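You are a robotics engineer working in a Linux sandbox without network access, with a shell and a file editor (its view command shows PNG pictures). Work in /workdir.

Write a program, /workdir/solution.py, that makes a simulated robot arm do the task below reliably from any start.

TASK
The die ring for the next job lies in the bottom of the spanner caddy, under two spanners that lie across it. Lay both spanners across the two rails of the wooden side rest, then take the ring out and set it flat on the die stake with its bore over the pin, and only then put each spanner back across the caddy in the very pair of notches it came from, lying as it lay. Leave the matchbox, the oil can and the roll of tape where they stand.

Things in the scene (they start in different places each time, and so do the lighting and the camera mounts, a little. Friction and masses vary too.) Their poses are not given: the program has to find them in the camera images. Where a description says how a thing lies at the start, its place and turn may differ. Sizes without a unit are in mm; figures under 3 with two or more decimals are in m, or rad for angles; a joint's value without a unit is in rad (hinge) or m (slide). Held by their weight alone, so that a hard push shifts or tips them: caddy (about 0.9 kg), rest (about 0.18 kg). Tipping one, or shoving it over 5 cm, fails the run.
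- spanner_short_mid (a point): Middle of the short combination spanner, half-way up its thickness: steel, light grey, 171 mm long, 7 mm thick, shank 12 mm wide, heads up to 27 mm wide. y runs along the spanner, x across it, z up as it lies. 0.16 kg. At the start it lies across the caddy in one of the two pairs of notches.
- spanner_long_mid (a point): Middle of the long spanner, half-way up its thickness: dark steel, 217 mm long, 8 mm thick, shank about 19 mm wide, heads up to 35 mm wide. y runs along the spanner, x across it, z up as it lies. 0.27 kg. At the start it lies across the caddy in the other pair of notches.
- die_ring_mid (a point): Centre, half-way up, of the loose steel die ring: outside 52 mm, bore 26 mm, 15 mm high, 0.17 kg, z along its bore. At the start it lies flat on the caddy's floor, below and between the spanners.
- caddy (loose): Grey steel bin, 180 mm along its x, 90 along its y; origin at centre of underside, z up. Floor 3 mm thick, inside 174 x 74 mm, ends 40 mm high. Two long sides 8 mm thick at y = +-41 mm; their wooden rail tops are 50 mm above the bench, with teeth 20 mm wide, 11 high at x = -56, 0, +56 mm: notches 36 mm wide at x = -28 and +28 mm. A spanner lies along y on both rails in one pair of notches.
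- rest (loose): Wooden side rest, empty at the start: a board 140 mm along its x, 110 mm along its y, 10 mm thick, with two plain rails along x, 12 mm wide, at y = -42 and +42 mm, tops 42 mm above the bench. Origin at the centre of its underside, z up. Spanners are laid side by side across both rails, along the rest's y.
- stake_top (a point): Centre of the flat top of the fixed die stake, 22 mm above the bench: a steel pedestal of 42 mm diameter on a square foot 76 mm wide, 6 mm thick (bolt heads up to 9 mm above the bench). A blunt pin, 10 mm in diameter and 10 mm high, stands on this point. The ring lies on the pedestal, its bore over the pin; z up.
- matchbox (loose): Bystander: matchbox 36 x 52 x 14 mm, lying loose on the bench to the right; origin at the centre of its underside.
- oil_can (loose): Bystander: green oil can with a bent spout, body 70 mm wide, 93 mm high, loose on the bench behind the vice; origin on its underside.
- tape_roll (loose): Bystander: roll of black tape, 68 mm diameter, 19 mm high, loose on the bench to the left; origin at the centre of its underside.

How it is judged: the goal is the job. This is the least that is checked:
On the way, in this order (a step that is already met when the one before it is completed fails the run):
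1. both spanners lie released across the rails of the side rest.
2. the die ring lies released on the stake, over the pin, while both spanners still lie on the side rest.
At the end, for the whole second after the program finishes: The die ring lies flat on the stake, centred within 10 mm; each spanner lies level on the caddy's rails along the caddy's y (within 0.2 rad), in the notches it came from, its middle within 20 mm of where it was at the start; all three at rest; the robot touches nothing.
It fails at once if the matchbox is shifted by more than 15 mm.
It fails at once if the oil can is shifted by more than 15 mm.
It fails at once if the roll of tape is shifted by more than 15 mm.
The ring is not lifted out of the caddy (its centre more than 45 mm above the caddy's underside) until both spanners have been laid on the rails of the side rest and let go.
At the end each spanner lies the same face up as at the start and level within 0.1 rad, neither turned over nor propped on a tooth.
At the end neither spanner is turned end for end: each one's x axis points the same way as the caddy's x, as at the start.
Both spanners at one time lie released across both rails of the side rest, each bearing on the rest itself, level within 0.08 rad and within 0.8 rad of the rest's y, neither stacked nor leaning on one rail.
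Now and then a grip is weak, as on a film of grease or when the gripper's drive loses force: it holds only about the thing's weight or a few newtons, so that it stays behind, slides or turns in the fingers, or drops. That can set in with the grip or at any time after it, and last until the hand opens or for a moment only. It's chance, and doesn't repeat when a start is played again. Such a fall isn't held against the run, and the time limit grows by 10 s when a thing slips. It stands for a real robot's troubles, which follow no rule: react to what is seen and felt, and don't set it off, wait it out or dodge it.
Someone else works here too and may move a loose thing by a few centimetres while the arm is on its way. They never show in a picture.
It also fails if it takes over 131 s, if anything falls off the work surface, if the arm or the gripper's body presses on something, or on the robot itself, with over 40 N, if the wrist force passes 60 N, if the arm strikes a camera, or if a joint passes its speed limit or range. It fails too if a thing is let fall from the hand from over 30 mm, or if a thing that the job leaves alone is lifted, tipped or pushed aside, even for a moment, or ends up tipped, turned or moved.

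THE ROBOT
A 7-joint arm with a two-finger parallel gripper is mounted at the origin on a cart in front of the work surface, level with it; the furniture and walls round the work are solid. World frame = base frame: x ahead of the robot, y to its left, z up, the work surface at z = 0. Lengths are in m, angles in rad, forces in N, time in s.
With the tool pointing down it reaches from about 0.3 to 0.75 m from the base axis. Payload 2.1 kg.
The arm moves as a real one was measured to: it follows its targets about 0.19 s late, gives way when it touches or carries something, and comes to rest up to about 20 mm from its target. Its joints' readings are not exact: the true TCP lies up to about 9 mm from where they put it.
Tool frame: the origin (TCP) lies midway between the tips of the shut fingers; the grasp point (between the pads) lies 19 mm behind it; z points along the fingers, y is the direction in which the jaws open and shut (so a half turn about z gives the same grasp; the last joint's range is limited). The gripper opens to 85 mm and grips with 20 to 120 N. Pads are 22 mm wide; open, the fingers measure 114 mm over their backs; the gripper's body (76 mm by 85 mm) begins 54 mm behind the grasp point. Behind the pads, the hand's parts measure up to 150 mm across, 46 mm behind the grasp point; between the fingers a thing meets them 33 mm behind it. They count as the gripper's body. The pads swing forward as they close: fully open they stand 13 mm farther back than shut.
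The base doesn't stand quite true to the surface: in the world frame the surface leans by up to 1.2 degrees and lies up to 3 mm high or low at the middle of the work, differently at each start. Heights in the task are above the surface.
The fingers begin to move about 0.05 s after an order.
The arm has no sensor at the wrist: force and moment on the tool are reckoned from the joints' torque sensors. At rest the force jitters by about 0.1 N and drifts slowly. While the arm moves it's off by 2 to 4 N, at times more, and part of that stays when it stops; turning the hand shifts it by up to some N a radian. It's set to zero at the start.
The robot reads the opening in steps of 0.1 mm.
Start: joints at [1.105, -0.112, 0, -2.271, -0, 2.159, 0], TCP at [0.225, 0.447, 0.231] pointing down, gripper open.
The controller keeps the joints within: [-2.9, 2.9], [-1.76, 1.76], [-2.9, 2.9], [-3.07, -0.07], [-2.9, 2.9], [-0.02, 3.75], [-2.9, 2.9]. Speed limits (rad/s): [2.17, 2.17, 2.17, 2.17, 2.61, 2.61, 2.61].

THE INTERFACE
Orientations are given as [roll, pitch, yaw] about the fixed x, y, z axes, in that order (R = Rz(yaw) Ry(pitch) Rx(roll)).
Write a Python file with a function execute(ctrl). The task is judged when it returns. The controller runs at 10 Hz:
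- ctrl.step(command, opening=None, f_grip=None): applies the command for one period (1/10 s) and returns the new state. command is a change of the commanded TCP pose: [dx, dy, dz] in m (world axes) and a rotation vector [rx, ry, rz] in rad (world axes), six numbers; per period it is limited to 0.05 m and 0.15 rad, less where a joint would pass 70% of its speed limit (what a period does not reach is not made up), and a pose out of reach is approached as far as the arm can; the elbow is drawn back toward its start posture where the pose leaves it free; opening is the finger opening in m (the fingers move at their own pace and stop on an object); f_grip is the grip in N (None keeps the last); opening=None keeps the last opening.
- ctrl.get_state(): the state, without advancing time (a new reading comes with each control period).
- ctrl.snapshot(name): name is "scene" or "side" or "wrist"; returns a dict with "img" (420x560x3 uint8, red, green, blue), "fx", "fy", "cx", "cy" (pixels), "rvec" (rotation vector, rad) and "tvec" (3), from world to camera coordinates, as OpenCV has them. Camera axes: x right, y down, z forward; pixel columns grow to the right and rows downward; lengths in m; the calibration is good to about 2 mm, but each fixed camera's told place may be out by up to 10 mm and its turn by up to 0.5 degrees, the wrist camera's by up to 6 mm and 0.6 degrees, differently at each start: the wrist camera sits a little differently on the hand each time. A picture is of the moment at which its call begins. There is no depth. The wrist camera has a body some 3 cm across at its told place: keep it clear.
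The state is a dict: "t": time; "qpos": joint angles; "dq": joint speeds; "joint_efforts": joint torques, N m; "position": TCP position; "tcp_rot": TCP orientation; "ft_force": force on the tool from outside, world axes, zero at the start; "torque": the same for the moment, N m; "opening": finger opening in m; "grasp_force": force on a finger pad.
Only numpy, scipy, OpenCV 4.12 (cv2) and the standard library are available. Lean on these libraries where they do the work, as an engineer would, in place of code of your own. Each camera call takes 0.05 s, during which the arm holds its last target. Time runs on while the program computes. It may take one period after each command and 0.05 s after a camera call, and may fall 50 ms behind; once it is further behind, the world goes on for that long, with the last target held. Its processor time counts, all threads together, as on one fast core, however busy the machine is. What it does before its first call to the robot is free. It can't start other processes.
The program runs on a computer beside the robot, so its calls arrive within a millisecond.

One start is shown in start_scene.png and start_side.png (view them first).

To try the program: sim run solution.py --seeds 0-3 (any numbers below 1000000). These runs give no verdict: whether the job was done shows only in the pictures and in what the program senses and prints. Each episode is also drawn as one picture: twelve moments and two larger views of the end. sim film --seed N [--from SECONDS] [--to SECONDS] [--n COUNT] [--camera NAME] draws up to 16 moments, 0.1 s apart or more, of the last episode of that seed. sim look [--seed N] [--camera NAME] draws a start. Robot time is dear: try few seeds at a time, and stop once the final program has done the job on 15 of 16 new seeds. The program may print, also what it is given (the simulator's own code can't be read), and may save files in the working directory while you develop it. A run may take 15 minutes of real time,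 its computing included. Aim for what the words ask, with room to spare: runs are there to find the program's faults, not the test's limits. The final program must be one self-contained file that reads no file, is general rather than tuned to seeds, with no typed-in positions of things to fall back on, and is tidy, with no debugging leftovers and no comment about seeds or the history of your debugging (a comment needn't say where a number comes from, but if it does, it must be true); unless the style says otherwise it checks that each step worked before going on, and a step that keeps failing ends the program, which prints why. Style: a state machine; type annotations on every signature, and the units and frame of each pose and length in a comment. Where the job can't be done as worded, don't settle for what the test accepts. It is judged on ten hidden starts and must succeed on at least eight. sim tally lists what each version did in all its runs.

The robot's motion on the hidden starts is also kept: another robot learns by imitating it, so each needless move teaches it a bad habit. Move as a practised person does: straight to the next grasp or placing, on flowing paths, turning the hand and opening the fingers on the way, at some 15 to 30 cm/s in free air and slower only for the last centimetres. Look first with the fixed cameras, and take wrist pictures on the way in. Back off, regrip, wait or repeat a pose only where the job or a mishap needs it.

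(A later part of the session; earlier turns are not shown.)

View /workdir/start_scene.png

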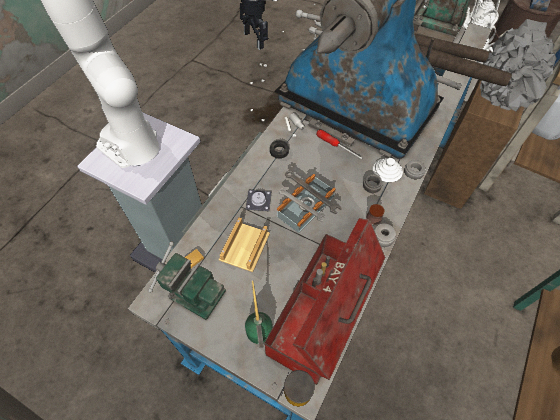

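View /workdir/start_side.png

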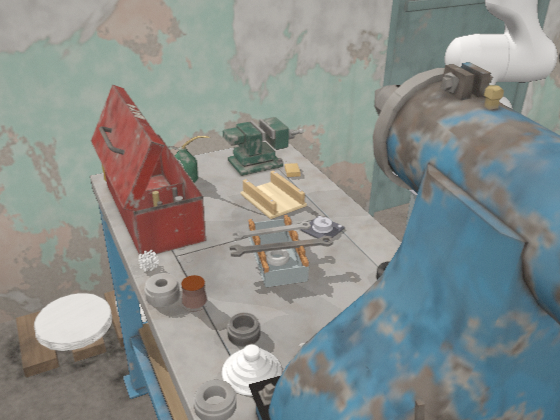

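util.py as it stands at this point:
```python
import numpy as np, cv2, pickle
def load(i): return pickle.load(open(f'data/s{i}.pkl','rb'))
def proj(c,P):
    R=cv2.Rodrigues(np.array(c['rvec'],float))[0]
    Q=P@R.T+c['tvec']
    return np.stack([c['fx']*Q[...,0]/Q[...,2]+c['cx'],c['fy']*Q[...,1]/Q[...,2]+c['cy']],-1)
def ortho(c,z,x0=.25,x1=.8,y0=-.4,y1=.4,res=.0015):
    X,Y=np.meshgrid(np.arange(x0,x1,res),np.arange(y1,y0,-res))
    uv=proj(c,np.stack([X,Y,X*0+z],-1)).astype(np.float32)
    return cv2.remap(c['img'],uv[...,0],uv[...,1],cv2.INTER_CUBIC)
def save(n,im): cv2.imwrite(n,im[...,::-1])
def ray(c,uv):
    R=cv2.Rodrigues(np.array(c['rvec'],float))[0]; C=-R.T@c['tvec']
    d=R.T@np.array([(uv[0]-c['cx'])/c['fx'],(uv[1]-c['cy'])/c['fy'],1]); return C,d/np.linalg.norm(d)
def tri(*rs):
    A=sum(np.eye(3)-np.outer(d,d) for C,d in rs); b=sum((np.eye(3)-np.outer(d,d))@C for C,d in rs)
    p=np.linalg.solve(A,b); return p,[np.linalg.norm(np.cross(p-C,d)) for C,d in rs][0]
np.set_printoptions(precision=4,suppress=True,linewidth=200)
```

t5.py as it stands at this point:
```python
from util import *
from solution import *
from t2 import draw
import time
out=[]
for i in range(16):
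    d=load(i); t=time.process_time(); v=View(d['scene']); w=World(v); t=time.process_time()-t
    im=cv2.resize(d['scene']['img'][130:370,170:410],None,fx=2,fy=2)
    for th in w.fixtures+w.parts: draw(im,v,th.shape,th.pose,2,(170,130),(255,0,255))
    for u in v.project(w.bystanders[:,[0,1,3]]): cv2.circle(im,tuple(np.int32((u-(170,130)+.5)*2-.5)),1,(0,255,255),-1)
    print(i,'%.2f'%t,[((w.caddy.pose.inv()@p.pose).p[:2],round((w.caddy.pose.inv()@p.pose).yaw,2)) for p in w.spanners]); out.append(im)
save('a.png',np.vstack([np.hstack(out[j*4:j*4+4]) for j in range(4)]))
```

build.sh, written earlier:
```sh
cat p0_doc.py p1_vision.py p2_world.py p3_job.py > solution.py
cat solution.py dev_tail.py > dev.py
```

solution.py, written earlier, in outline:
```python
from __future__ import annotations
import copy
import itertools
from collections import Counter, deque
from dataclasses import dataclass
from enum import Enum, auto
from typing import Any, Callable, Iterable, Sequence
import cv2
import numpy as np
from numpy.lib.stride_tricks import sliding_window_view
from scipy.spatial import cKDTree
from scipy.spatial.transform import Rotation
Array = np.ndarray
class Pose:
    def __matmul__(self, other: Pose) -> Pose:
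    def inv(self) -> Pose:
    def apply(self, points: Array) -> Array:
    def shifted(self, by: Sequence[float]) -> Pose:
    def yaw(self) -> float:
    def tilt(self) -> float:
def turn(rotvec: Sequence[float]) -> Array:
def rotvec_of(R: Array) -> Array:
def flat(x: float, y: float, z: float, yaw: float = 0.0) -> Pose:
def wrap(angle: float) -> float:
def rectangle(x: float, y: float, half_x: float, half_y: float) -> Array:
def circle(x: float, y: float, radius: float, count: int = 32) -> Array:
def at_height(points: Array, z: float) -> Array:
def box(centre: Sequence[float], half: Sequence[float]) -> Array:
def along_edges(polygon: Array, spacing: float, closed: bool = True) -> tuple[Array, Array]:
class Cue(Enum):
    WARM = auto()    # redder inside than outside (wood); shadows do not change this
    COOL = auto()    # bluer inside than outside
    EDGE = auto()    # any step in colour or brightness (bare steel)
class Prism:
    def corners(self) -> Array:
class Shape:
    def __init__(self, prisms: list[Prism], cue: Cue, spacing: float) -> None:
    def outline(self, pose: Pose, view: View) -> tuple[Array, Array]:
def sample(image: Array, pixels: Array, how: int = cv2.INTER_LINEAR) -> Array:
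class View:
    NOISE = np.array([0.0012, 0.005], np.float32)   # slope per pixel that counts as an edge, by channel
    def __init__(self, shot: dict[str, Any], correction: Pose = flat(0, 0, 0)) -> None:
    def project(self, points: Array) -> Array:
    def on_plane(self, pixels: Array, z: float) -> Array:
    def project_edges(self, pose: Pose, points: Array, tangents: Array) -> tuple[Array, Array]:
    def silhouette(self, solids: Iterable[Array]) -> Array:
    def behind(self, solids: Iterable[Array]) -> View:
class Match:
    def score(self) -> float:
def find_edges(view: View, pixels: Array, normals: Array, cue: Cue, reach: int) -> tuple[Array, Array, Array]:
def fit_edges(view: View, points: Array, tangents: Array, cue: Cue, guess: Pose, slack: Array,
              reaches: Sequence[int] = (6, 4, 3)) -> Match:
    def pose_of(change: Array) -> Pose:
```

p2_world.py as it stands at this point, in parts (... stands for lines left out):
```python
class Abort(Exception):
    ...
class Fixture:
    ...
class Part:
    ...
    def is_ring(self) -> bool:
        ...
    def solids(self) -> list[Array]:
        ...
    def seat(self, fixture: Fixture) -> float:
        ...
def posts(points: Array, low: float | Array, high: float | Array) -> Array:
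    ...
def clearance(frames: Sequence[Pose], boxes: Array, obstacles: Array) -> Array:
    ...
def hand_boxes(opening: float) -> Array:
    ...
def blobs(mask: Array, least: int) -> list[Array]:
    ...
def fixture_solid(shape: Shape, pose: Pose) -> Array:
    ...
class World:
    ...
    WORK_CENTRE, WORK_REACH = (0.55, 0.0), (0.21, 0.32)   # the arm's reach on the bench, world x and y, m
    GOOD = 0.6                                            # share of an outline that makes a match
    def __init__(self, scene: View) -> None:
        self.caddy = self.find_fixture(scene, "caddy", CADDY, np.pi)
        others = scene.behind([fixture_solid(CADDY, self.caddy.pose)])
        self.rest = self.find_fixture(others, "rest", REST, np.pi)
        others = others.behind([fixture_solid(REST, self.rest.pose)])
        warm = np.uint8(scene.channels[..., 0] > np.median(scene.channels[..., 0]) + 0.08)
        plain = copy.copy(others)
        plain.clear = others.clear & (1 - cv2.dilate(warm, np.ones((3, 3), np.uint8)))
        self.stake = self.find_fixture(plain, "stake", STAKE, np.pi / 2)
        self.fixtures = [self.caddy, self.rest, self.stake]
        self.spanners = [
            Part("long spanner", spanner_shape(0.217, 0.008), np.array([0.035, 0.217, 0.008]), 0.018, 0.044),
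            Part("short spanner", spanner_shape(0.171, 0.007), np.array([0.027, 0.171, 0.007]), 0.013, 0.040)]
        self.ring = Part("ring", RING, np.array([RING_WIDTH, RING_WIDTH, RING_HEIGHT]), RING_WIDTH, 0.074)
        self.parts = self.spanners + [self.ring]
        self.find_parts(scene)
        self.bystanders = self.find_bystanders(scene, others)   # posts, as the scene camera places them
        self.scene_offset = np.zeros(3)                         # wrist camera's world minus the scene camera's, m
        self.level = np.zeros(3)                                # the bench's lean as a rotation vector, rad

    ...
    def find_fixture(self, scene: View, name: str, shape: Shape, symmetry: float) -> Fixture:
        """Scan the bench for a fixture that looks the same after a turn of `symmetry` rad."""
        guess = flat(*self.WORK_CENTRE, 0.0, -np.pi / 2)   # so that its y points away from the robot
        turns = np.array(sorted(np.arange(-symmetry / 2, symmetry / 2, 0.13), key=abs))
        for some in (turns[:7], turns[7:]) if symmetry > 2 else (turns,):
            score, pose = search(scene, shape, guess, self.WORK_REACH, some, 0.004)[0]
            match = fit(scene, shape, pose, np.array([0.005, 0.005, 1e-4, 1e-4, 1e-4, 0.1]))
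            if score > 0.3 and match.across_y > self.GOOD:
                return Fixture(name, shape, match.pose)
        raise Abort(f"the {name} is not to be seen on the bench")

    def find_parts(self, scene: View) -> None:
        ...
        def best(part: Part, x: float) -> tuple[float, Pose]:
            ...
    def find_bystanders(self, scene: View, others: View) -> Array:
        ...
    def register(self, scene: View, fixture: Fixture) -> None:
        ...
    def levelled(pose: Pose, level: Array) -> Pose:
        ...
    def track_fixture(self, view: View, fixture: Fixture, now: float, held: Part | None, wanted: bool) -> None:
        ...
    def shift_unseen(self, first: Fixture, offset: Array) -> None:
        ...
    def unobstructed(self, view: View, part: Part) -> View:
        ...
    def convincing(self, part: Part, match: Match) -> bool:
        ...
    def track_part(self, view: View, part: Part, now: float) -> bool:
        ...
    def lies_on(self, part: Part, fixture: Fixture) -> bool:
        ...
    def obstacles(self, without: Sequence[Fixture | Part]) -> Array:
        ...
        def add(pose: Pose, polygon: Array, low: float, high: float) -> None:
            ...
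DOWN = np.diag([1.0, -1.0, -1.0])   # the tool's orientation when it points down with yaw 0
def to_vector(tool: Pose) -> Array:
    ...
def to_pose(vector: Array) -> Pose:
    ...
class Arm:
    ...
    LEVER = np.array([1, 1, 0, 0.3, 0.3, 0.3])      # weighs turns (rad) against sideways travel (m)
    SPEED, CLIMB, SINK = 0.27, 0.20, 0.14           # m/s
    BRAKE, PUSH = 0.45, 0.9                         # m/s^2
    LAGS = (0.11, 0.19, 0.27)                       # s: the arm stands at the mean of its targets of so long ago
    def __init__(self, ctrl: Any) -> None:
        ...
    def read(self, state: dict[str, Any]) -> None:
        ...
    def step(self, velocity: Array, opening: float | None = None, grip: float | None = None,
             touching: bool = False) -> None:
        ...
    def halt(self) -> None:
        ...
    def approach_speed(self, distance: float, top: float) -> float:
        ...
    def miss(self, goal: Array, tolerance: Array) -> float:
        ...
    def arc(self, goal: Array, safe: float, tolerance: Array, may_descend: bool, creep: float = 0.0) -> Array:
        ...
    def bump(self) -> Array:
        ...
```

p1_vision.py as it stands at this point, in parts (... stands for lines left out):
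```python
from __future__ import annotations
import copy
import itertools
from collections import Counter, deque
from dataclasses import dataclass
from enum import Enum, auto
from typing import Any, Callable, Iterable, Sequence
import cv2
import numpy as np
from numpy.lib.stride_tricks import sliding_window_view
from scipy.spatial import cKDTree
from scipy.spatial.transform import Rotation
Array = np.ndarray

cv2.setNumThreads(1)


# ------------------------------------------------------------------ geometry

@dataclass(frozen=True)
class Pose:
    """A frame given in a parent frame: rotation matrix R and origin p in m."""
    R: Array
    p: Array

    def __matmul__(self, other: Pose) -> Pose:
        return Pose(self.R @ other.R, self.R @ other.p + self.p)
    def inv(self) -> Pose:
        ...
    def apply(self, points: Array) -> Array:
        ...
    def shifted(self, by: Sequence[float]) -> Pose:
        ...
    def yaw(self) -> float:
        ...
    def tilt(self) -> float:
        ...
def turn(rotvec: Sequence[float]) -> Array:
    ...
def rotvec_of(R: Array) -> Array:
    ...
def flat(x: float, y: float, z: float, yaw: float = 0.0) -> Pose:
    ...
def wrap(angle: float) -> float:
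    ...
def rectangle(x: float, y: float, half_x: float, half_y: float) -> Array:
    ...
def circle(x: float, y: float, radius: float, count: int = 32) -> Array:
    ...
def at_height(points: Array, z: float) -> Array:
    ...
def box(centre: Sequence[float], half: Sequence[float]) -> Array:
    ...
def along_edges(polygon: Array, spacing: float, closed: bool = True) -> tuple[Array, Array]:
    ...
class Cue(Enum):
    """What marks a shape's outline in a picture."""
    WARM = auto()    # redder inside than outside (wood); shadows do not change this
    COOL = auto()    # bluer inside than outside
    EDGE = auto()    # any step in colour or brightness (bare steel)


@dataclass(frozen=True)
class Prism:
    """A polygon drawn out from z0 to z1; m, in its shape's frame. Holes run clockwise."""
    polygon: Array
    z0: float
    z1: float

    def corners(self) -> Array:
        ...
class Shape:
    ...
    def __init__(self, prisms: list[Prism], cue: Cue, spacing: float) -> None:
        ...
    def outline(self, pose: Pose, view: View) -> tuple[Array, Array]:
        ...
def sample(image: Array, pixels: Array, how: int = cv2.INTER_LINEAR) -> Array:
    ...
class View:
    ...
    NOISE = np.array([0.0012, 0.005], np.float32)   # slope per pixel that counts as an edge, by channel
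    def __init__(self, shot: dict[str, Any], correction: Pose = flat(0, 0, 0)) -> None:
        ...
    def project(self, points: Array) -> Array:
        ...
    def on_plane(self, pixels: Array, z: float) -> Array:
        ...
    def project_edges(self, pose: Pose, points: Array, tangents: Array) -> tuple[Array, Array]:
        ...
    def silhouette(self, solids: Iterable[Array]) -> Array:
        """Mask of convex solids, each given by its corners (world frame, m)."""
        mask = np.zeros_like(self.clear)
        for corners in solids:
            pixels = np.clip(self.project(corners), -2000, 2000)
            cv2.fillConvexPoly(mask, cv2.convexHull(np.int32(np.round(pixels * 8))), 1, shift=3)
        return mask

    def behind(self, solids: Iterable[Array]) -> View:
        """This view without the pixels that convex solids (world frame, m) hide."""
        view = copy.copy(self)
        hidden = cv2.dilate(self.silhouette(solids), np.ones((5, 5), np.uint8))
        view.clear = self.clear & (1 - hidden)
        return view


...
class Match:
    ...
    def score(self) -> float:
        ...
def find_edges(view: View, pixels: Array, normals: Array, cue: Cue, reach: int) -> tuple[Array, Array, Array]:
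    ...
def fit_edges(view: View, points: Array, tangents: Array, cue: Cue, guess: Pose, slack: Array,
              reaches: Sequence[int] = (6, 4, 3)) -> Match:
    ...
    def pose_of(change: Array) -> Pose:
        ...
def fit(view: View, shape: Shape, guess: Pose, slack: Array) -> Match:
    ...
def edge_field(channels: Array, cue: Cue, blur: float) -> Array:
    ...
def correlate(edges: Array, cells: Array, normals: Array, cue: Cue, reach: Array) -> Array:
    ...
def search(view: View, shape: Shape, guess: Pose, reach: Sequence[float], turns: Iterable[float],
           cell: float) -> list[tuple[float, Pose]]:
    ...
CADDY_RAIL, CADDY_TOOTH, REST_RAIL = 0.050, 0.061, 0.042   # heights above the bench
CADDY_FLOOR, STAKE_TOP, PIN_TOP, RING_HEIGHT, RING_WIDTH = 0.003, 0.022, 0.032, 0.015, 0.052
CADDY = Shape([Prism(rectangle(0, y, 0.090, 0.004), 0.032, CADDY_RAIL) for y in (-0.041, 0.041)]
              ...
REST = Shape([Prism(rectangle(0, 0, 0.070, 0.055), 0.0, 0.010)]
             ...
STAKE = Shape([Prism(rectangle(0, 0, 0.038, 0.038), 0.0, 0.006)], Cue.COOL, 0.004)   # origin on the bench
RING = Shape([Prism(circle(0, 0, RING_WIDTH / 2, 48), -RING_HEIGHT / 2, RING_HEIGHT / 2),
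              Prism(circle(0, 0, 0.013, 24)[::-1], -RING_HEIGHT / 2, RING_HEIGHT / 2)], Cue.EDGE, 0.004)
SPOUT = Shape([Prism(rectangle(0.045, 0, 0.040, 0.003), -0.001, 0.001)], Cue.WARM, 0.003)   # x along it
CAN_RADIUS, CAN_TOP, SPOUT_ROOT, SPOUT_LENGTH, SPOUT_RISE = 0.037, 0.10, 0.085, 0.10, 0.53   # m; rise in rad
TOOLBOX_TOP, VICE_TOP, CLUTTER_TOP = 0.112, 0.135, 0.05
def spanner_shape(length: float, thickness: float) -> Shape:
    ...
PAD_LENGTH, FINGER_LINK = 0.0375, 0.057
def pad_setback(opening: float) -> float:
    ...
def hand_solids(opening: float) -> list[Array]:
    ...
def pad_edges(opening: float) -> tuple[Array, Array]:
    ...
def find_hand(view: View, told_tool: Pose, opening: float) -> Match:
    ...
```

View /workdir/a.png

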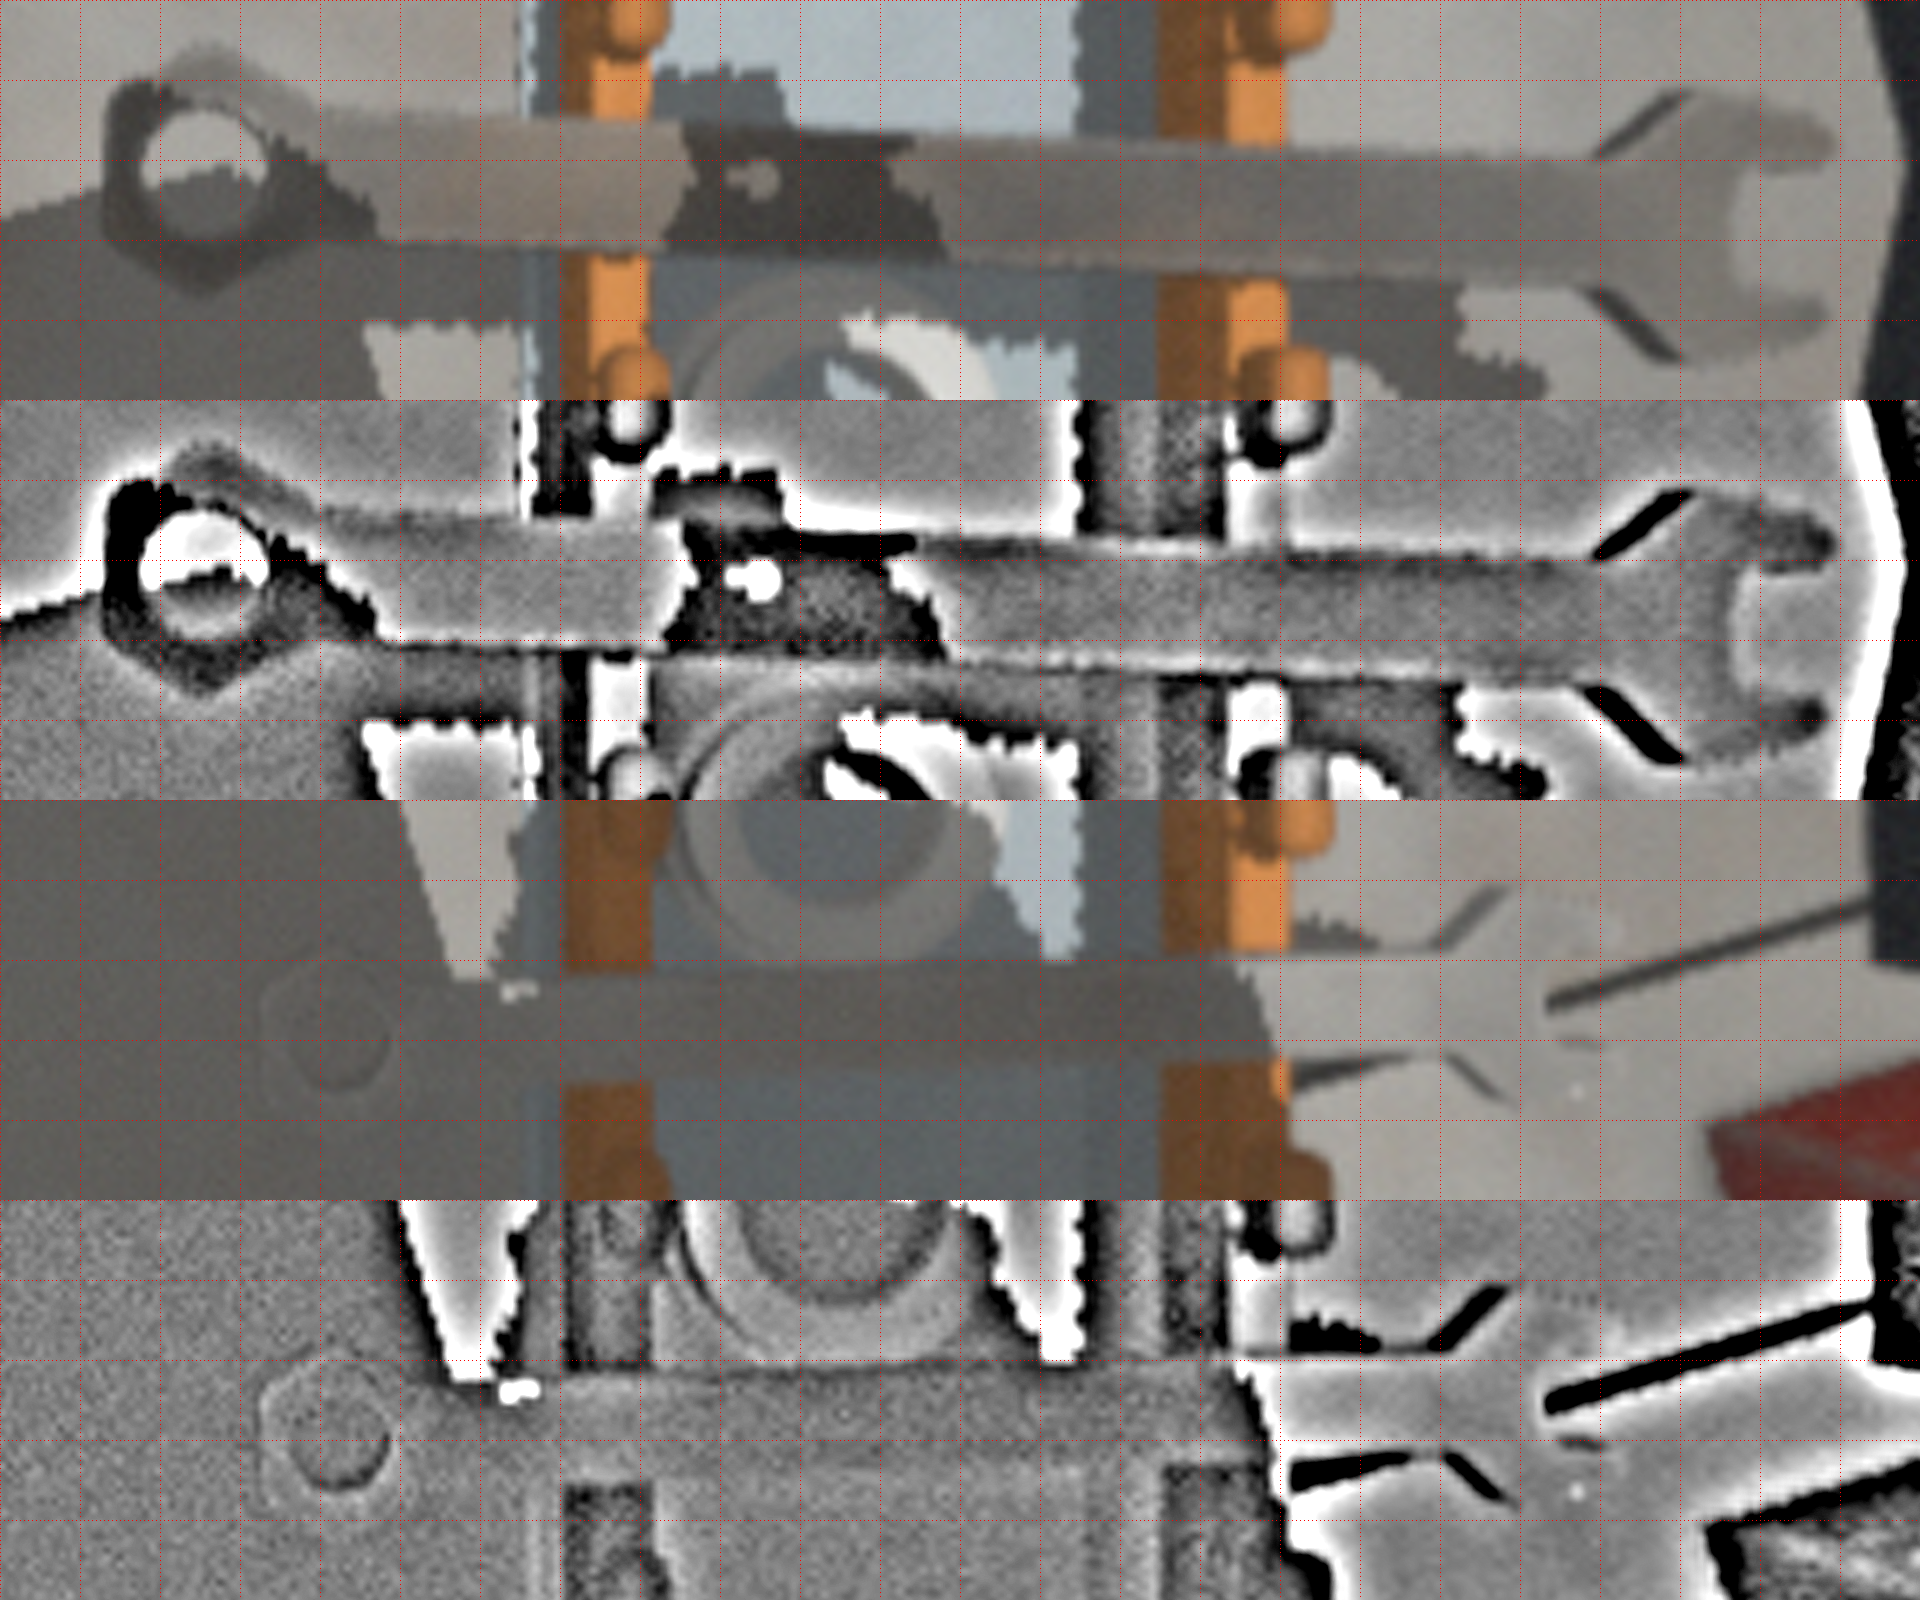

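```bash
cd /workdir; cat > t6.py <<'E'
from util import *
from solution import *
out=[]
for i in range(16):
    d=load(i); scene=View(d['scene']); self=World.__new__(World)
    c=self.find_fixture(scene, "caddy", CADDY, np.pi); o=scene.behind([fixture_solid(CADDY,c.pose)])
    r=self.find_fixture(o, "rest", REST, np.pi); o=o.behind([fixture_solid(REST,r.pose)])
    warm = np.uint8(scene.channels[..., 0] > np.median(scene.channels[..., 0]) + 0.08)
    o.clear = o.clear & (1 - cv2.dilate(warm, np.ones((3, 3), np.uint8)))
    g=flat(.55,0,0,-np.pi/2)
    s,p=search(o,STAKE,g,(.21,.32),np.arange(-.78,.78,.13),.004)[0]
    m=fit(o,STAKE,p,np.array([0.005, 0.005, 1e-4, 1e-4, 1e-4, 0.1]))
    s2,p2=search(o.behind([fixture_solid(STAKE,p)]),STAKE,g,(.21,.32),np.arange(-.78,.78,.13),.004)[0]
    print(i,'%.2f %.2f %.2f'%(s,m.score,m.seen),p.p,'next %.2f'%s2,p2.p)
    out.append(np.clip(128+scene.channels[100:340,190:420,0]*800,0,255).astype(np.uint8)//(2-o.clear[100:340,190:420]))
cv2.imwrite('a.png',np.vstack([np.hstack(out[j*8:j*8+8]) for j in range(2)]))
E
OMP_NUM_THREADS=1 python3 t6.py
```

View /workdir/a.png

```text
0 0.66 0.97 1.00 [0.414 0.092 0.   ] next 0.50 [ 0.482 -0.316  0.   ]
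1 0.74 0.97 1.00 [ 0.43  -0.048  0.   ] next 0.51 [ 0.494 -0.316  0.   ]
2 0.70 0.97 1.00 [ 0.494 -0.152  0.   ] next 0.53 [ 0.494 -0.32   0.   ]
3 0.48 0.38 1.00 [ 0.494 -0.32   0.   ] next 0.47 [0.506 0.004 0.   ]
4 0.65 0.97 1.00 [0.39  0.164 0.   ] next 0.53 [ 0.482 -0.32   0.   ]
5 0.65 0.97 1.00 [ 0.474 -0.192  0.   ] next 0.53 [ 0.474 -0.32   0.   ]
6 0.62 0.97 1.00 [ 0.554 -0.204  0.   ] next 0.49 [ 0.49  -0.316  0.   ]
7 0.67 0.97 1.00 [ 0.422 -0.16   0.   ] next 0.53 [ 0.49  -0.316  0.   ]
8 0.64 0.74 0.99 [ 0.438 -0.088  0.   ] next 0.51 [ 0.486 -0.32   0.   ]
9 0.63 0.67 1.00 [ 0.45  -0.092  0.   ] next 0.55 [ 0.506 -0.32   0.   ]
10 0.66 0.97 1.00 [0.43  0.112 0.   ] next 0.47 [ 0.498 -0.312  0.   ]
11 0.69 0.92 1.00 [ 0.39  -0.172  0.   ] next 0.45 [ 0.482 -0.32   0.   ]
12 0.69 0.97 1.00 [ 0.406 -0.156  0.   ] next 0.50 [ 0.49 -0.32  0.  ]
13 0.72 0.97 1.00 [0.518 0.16  0.   ] next 0.49 [ 0.486 -0.312  0.   ]
14 0.47 0.44 1.00 [ 0.49  -0.316  0.   ] next 0.40 [0.502 0.124 0.   ]
15 0.67 0.97 1.00 [0.478 0.14  0.   ] next 0.50 [ 0.49  -0.316  0.   ]
```

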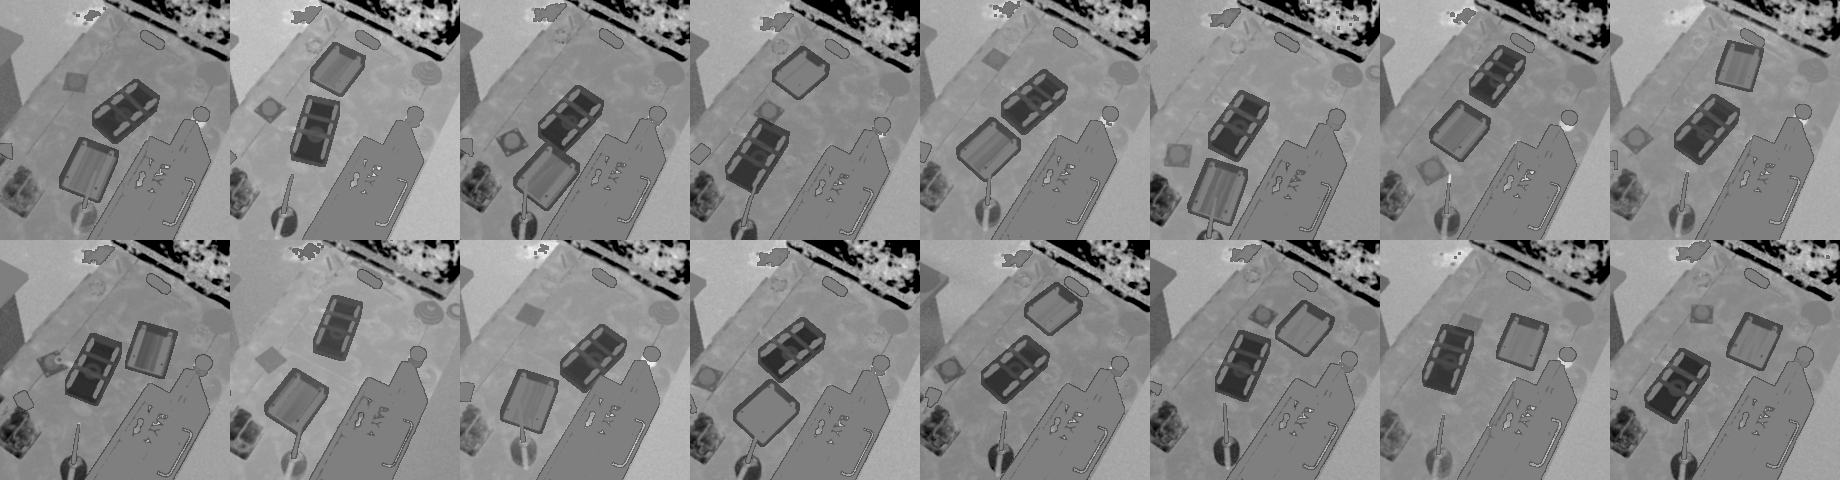

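```bash
cd /workdir; python3 - <<'E'
s=open('p2_world.py').read()
a=s.index("        warm = np.uint8(scene.channels"); b=s.index("        self.stake = self.find_fixture")
s=s[:a]+'''        brightest = scene.rgb.max(2)
        coloured = np.uint8(brightest - scene.rgb.min(2) > 0.3 * brightest + 4)
        plain = others.without(cv2.morphologyEx(coloured, cv2.MORPH_OPEN, np.ones((3, 3), np.uint8)))
'''+s[b:]
a=s.index("        for some in (turns[:7]"); b=s.index("        raise Abort(f\"the {name} is not")
s=s[:a]+'''        for some in (turns[:7], turns, turns, turns) if symmetry > 2 else (turns,) * 4:
            score, pose = search(scene, shape, guess, self.WORK_REACH, some, 0.004)[0]
            match = fit(scene, shape, pose, np.array([0.005, 0.005, 1e-4, 1e-4, 1e-4, 0.1]))
            if score > 0.25 and match.across_x + match.across_y > 2 * self.GOOD:
                return Fixture(name, shape, match.pose)
            if len(some) == len(turns):
                scene = scene.behind([fixture_solid(shape, pose)])
'''+s[b:]
open('p2_world.py','w').write(s)
s=open('p1_vision.py').read()
a=s.index("    def behind("); b=s.index("@dataclass(frozen=True)\nclass Match")
s=s[:a]+'''    def without(self, mask: Array) -> View:
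        """This view without the pixels of a mask and those next to them."""
        view = copy.copy(self)
        view.clear = self.clear & (1 - cv2.dilate(mask, np.ones((5, 5), np.uint8)))
        return view

    def behind(self, solids: Iterable[Array]) -> View:
        """This view without the pixels that convex solids (world frame, m) hide."""
        return self.without(self.silhouette(solids))


'''+s[b:]
open('p1_vision.py','w').write(s)
E
sh build.sh; OMP_NUM_THREADS=1 python3 t5.py
```

View /workdir/a.png

```text
0 0.30 [(array([-0.0286,  0.0019]), -0.05), (array([ 0.0297, -0.0058]), 0.0)]
1 0.23 [(array([0.0247, 0.003 ]), 0.0), (array([-0.0299,  0.0005]), -0.05)]
2 0.25 [(array([-0.0263,  0.0023]), -0.05), (array([0.0254, 0.0036]), 0.0)]
3 0.21 [(array([-0.0241, -0.0022]), -0.05), (array([ 0.0298, -0.0041]), -0.0)]
4 0.22 [(array([ 0.027 , -0.0044]), -0.0), (array([-0.0304,  0.0014]), -0.0)]
5 0.25 [(array([-0.0279, -0.004 ]), 0.0), (array([ 0.0301, -0.006 ]), 0.05)]
6 0.24 [(array([ 0.0263, -0.0041]), 0.0), (array([-0.0277, -0.004 ]), -0.05)]
7 0.20 [(array([-0.03  , -0.0003]), -0.05), (array([ 0.0283, -0.002 ]), -0.0)]
8 0.29 [(array([ 0.0313, -0.0046]), -0.05), (array([-0.026 , -0.0003]), -0.05)]
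9 0.28 [(array([-0.028, -0.   ]), -0.0), (array([ 0.0273, -0.0039]), -0.05)]
10 0.25 [(array([ 0.0269, -0.0043]), -0.05), (array([-0.0319, -0.0008]), -0.05)]
11 0.20 [(array([0.0307, 0.005 ]), 0.05), (array([-0.0288, -0.0044]), -0.0)]
12 0.23 [(array([-0.0303,  0.0016]), 0.05), (array([0.0257, 0.0016]), 3.14)]
13 0.22 [(array([0.028, 0.   ]), 0.05), (array([-0.028, -0.   ]), 0.0)]
14 0.25 [(array([-0.0226, -0.0033]), 0.0), (array([ 0.0319, -0.0009]), -0.05)]
15 0.26 [(array([-0.03 , -0.002]), -0.0), (array([ 0.0261, -0.006 ]), -0.05)]
```

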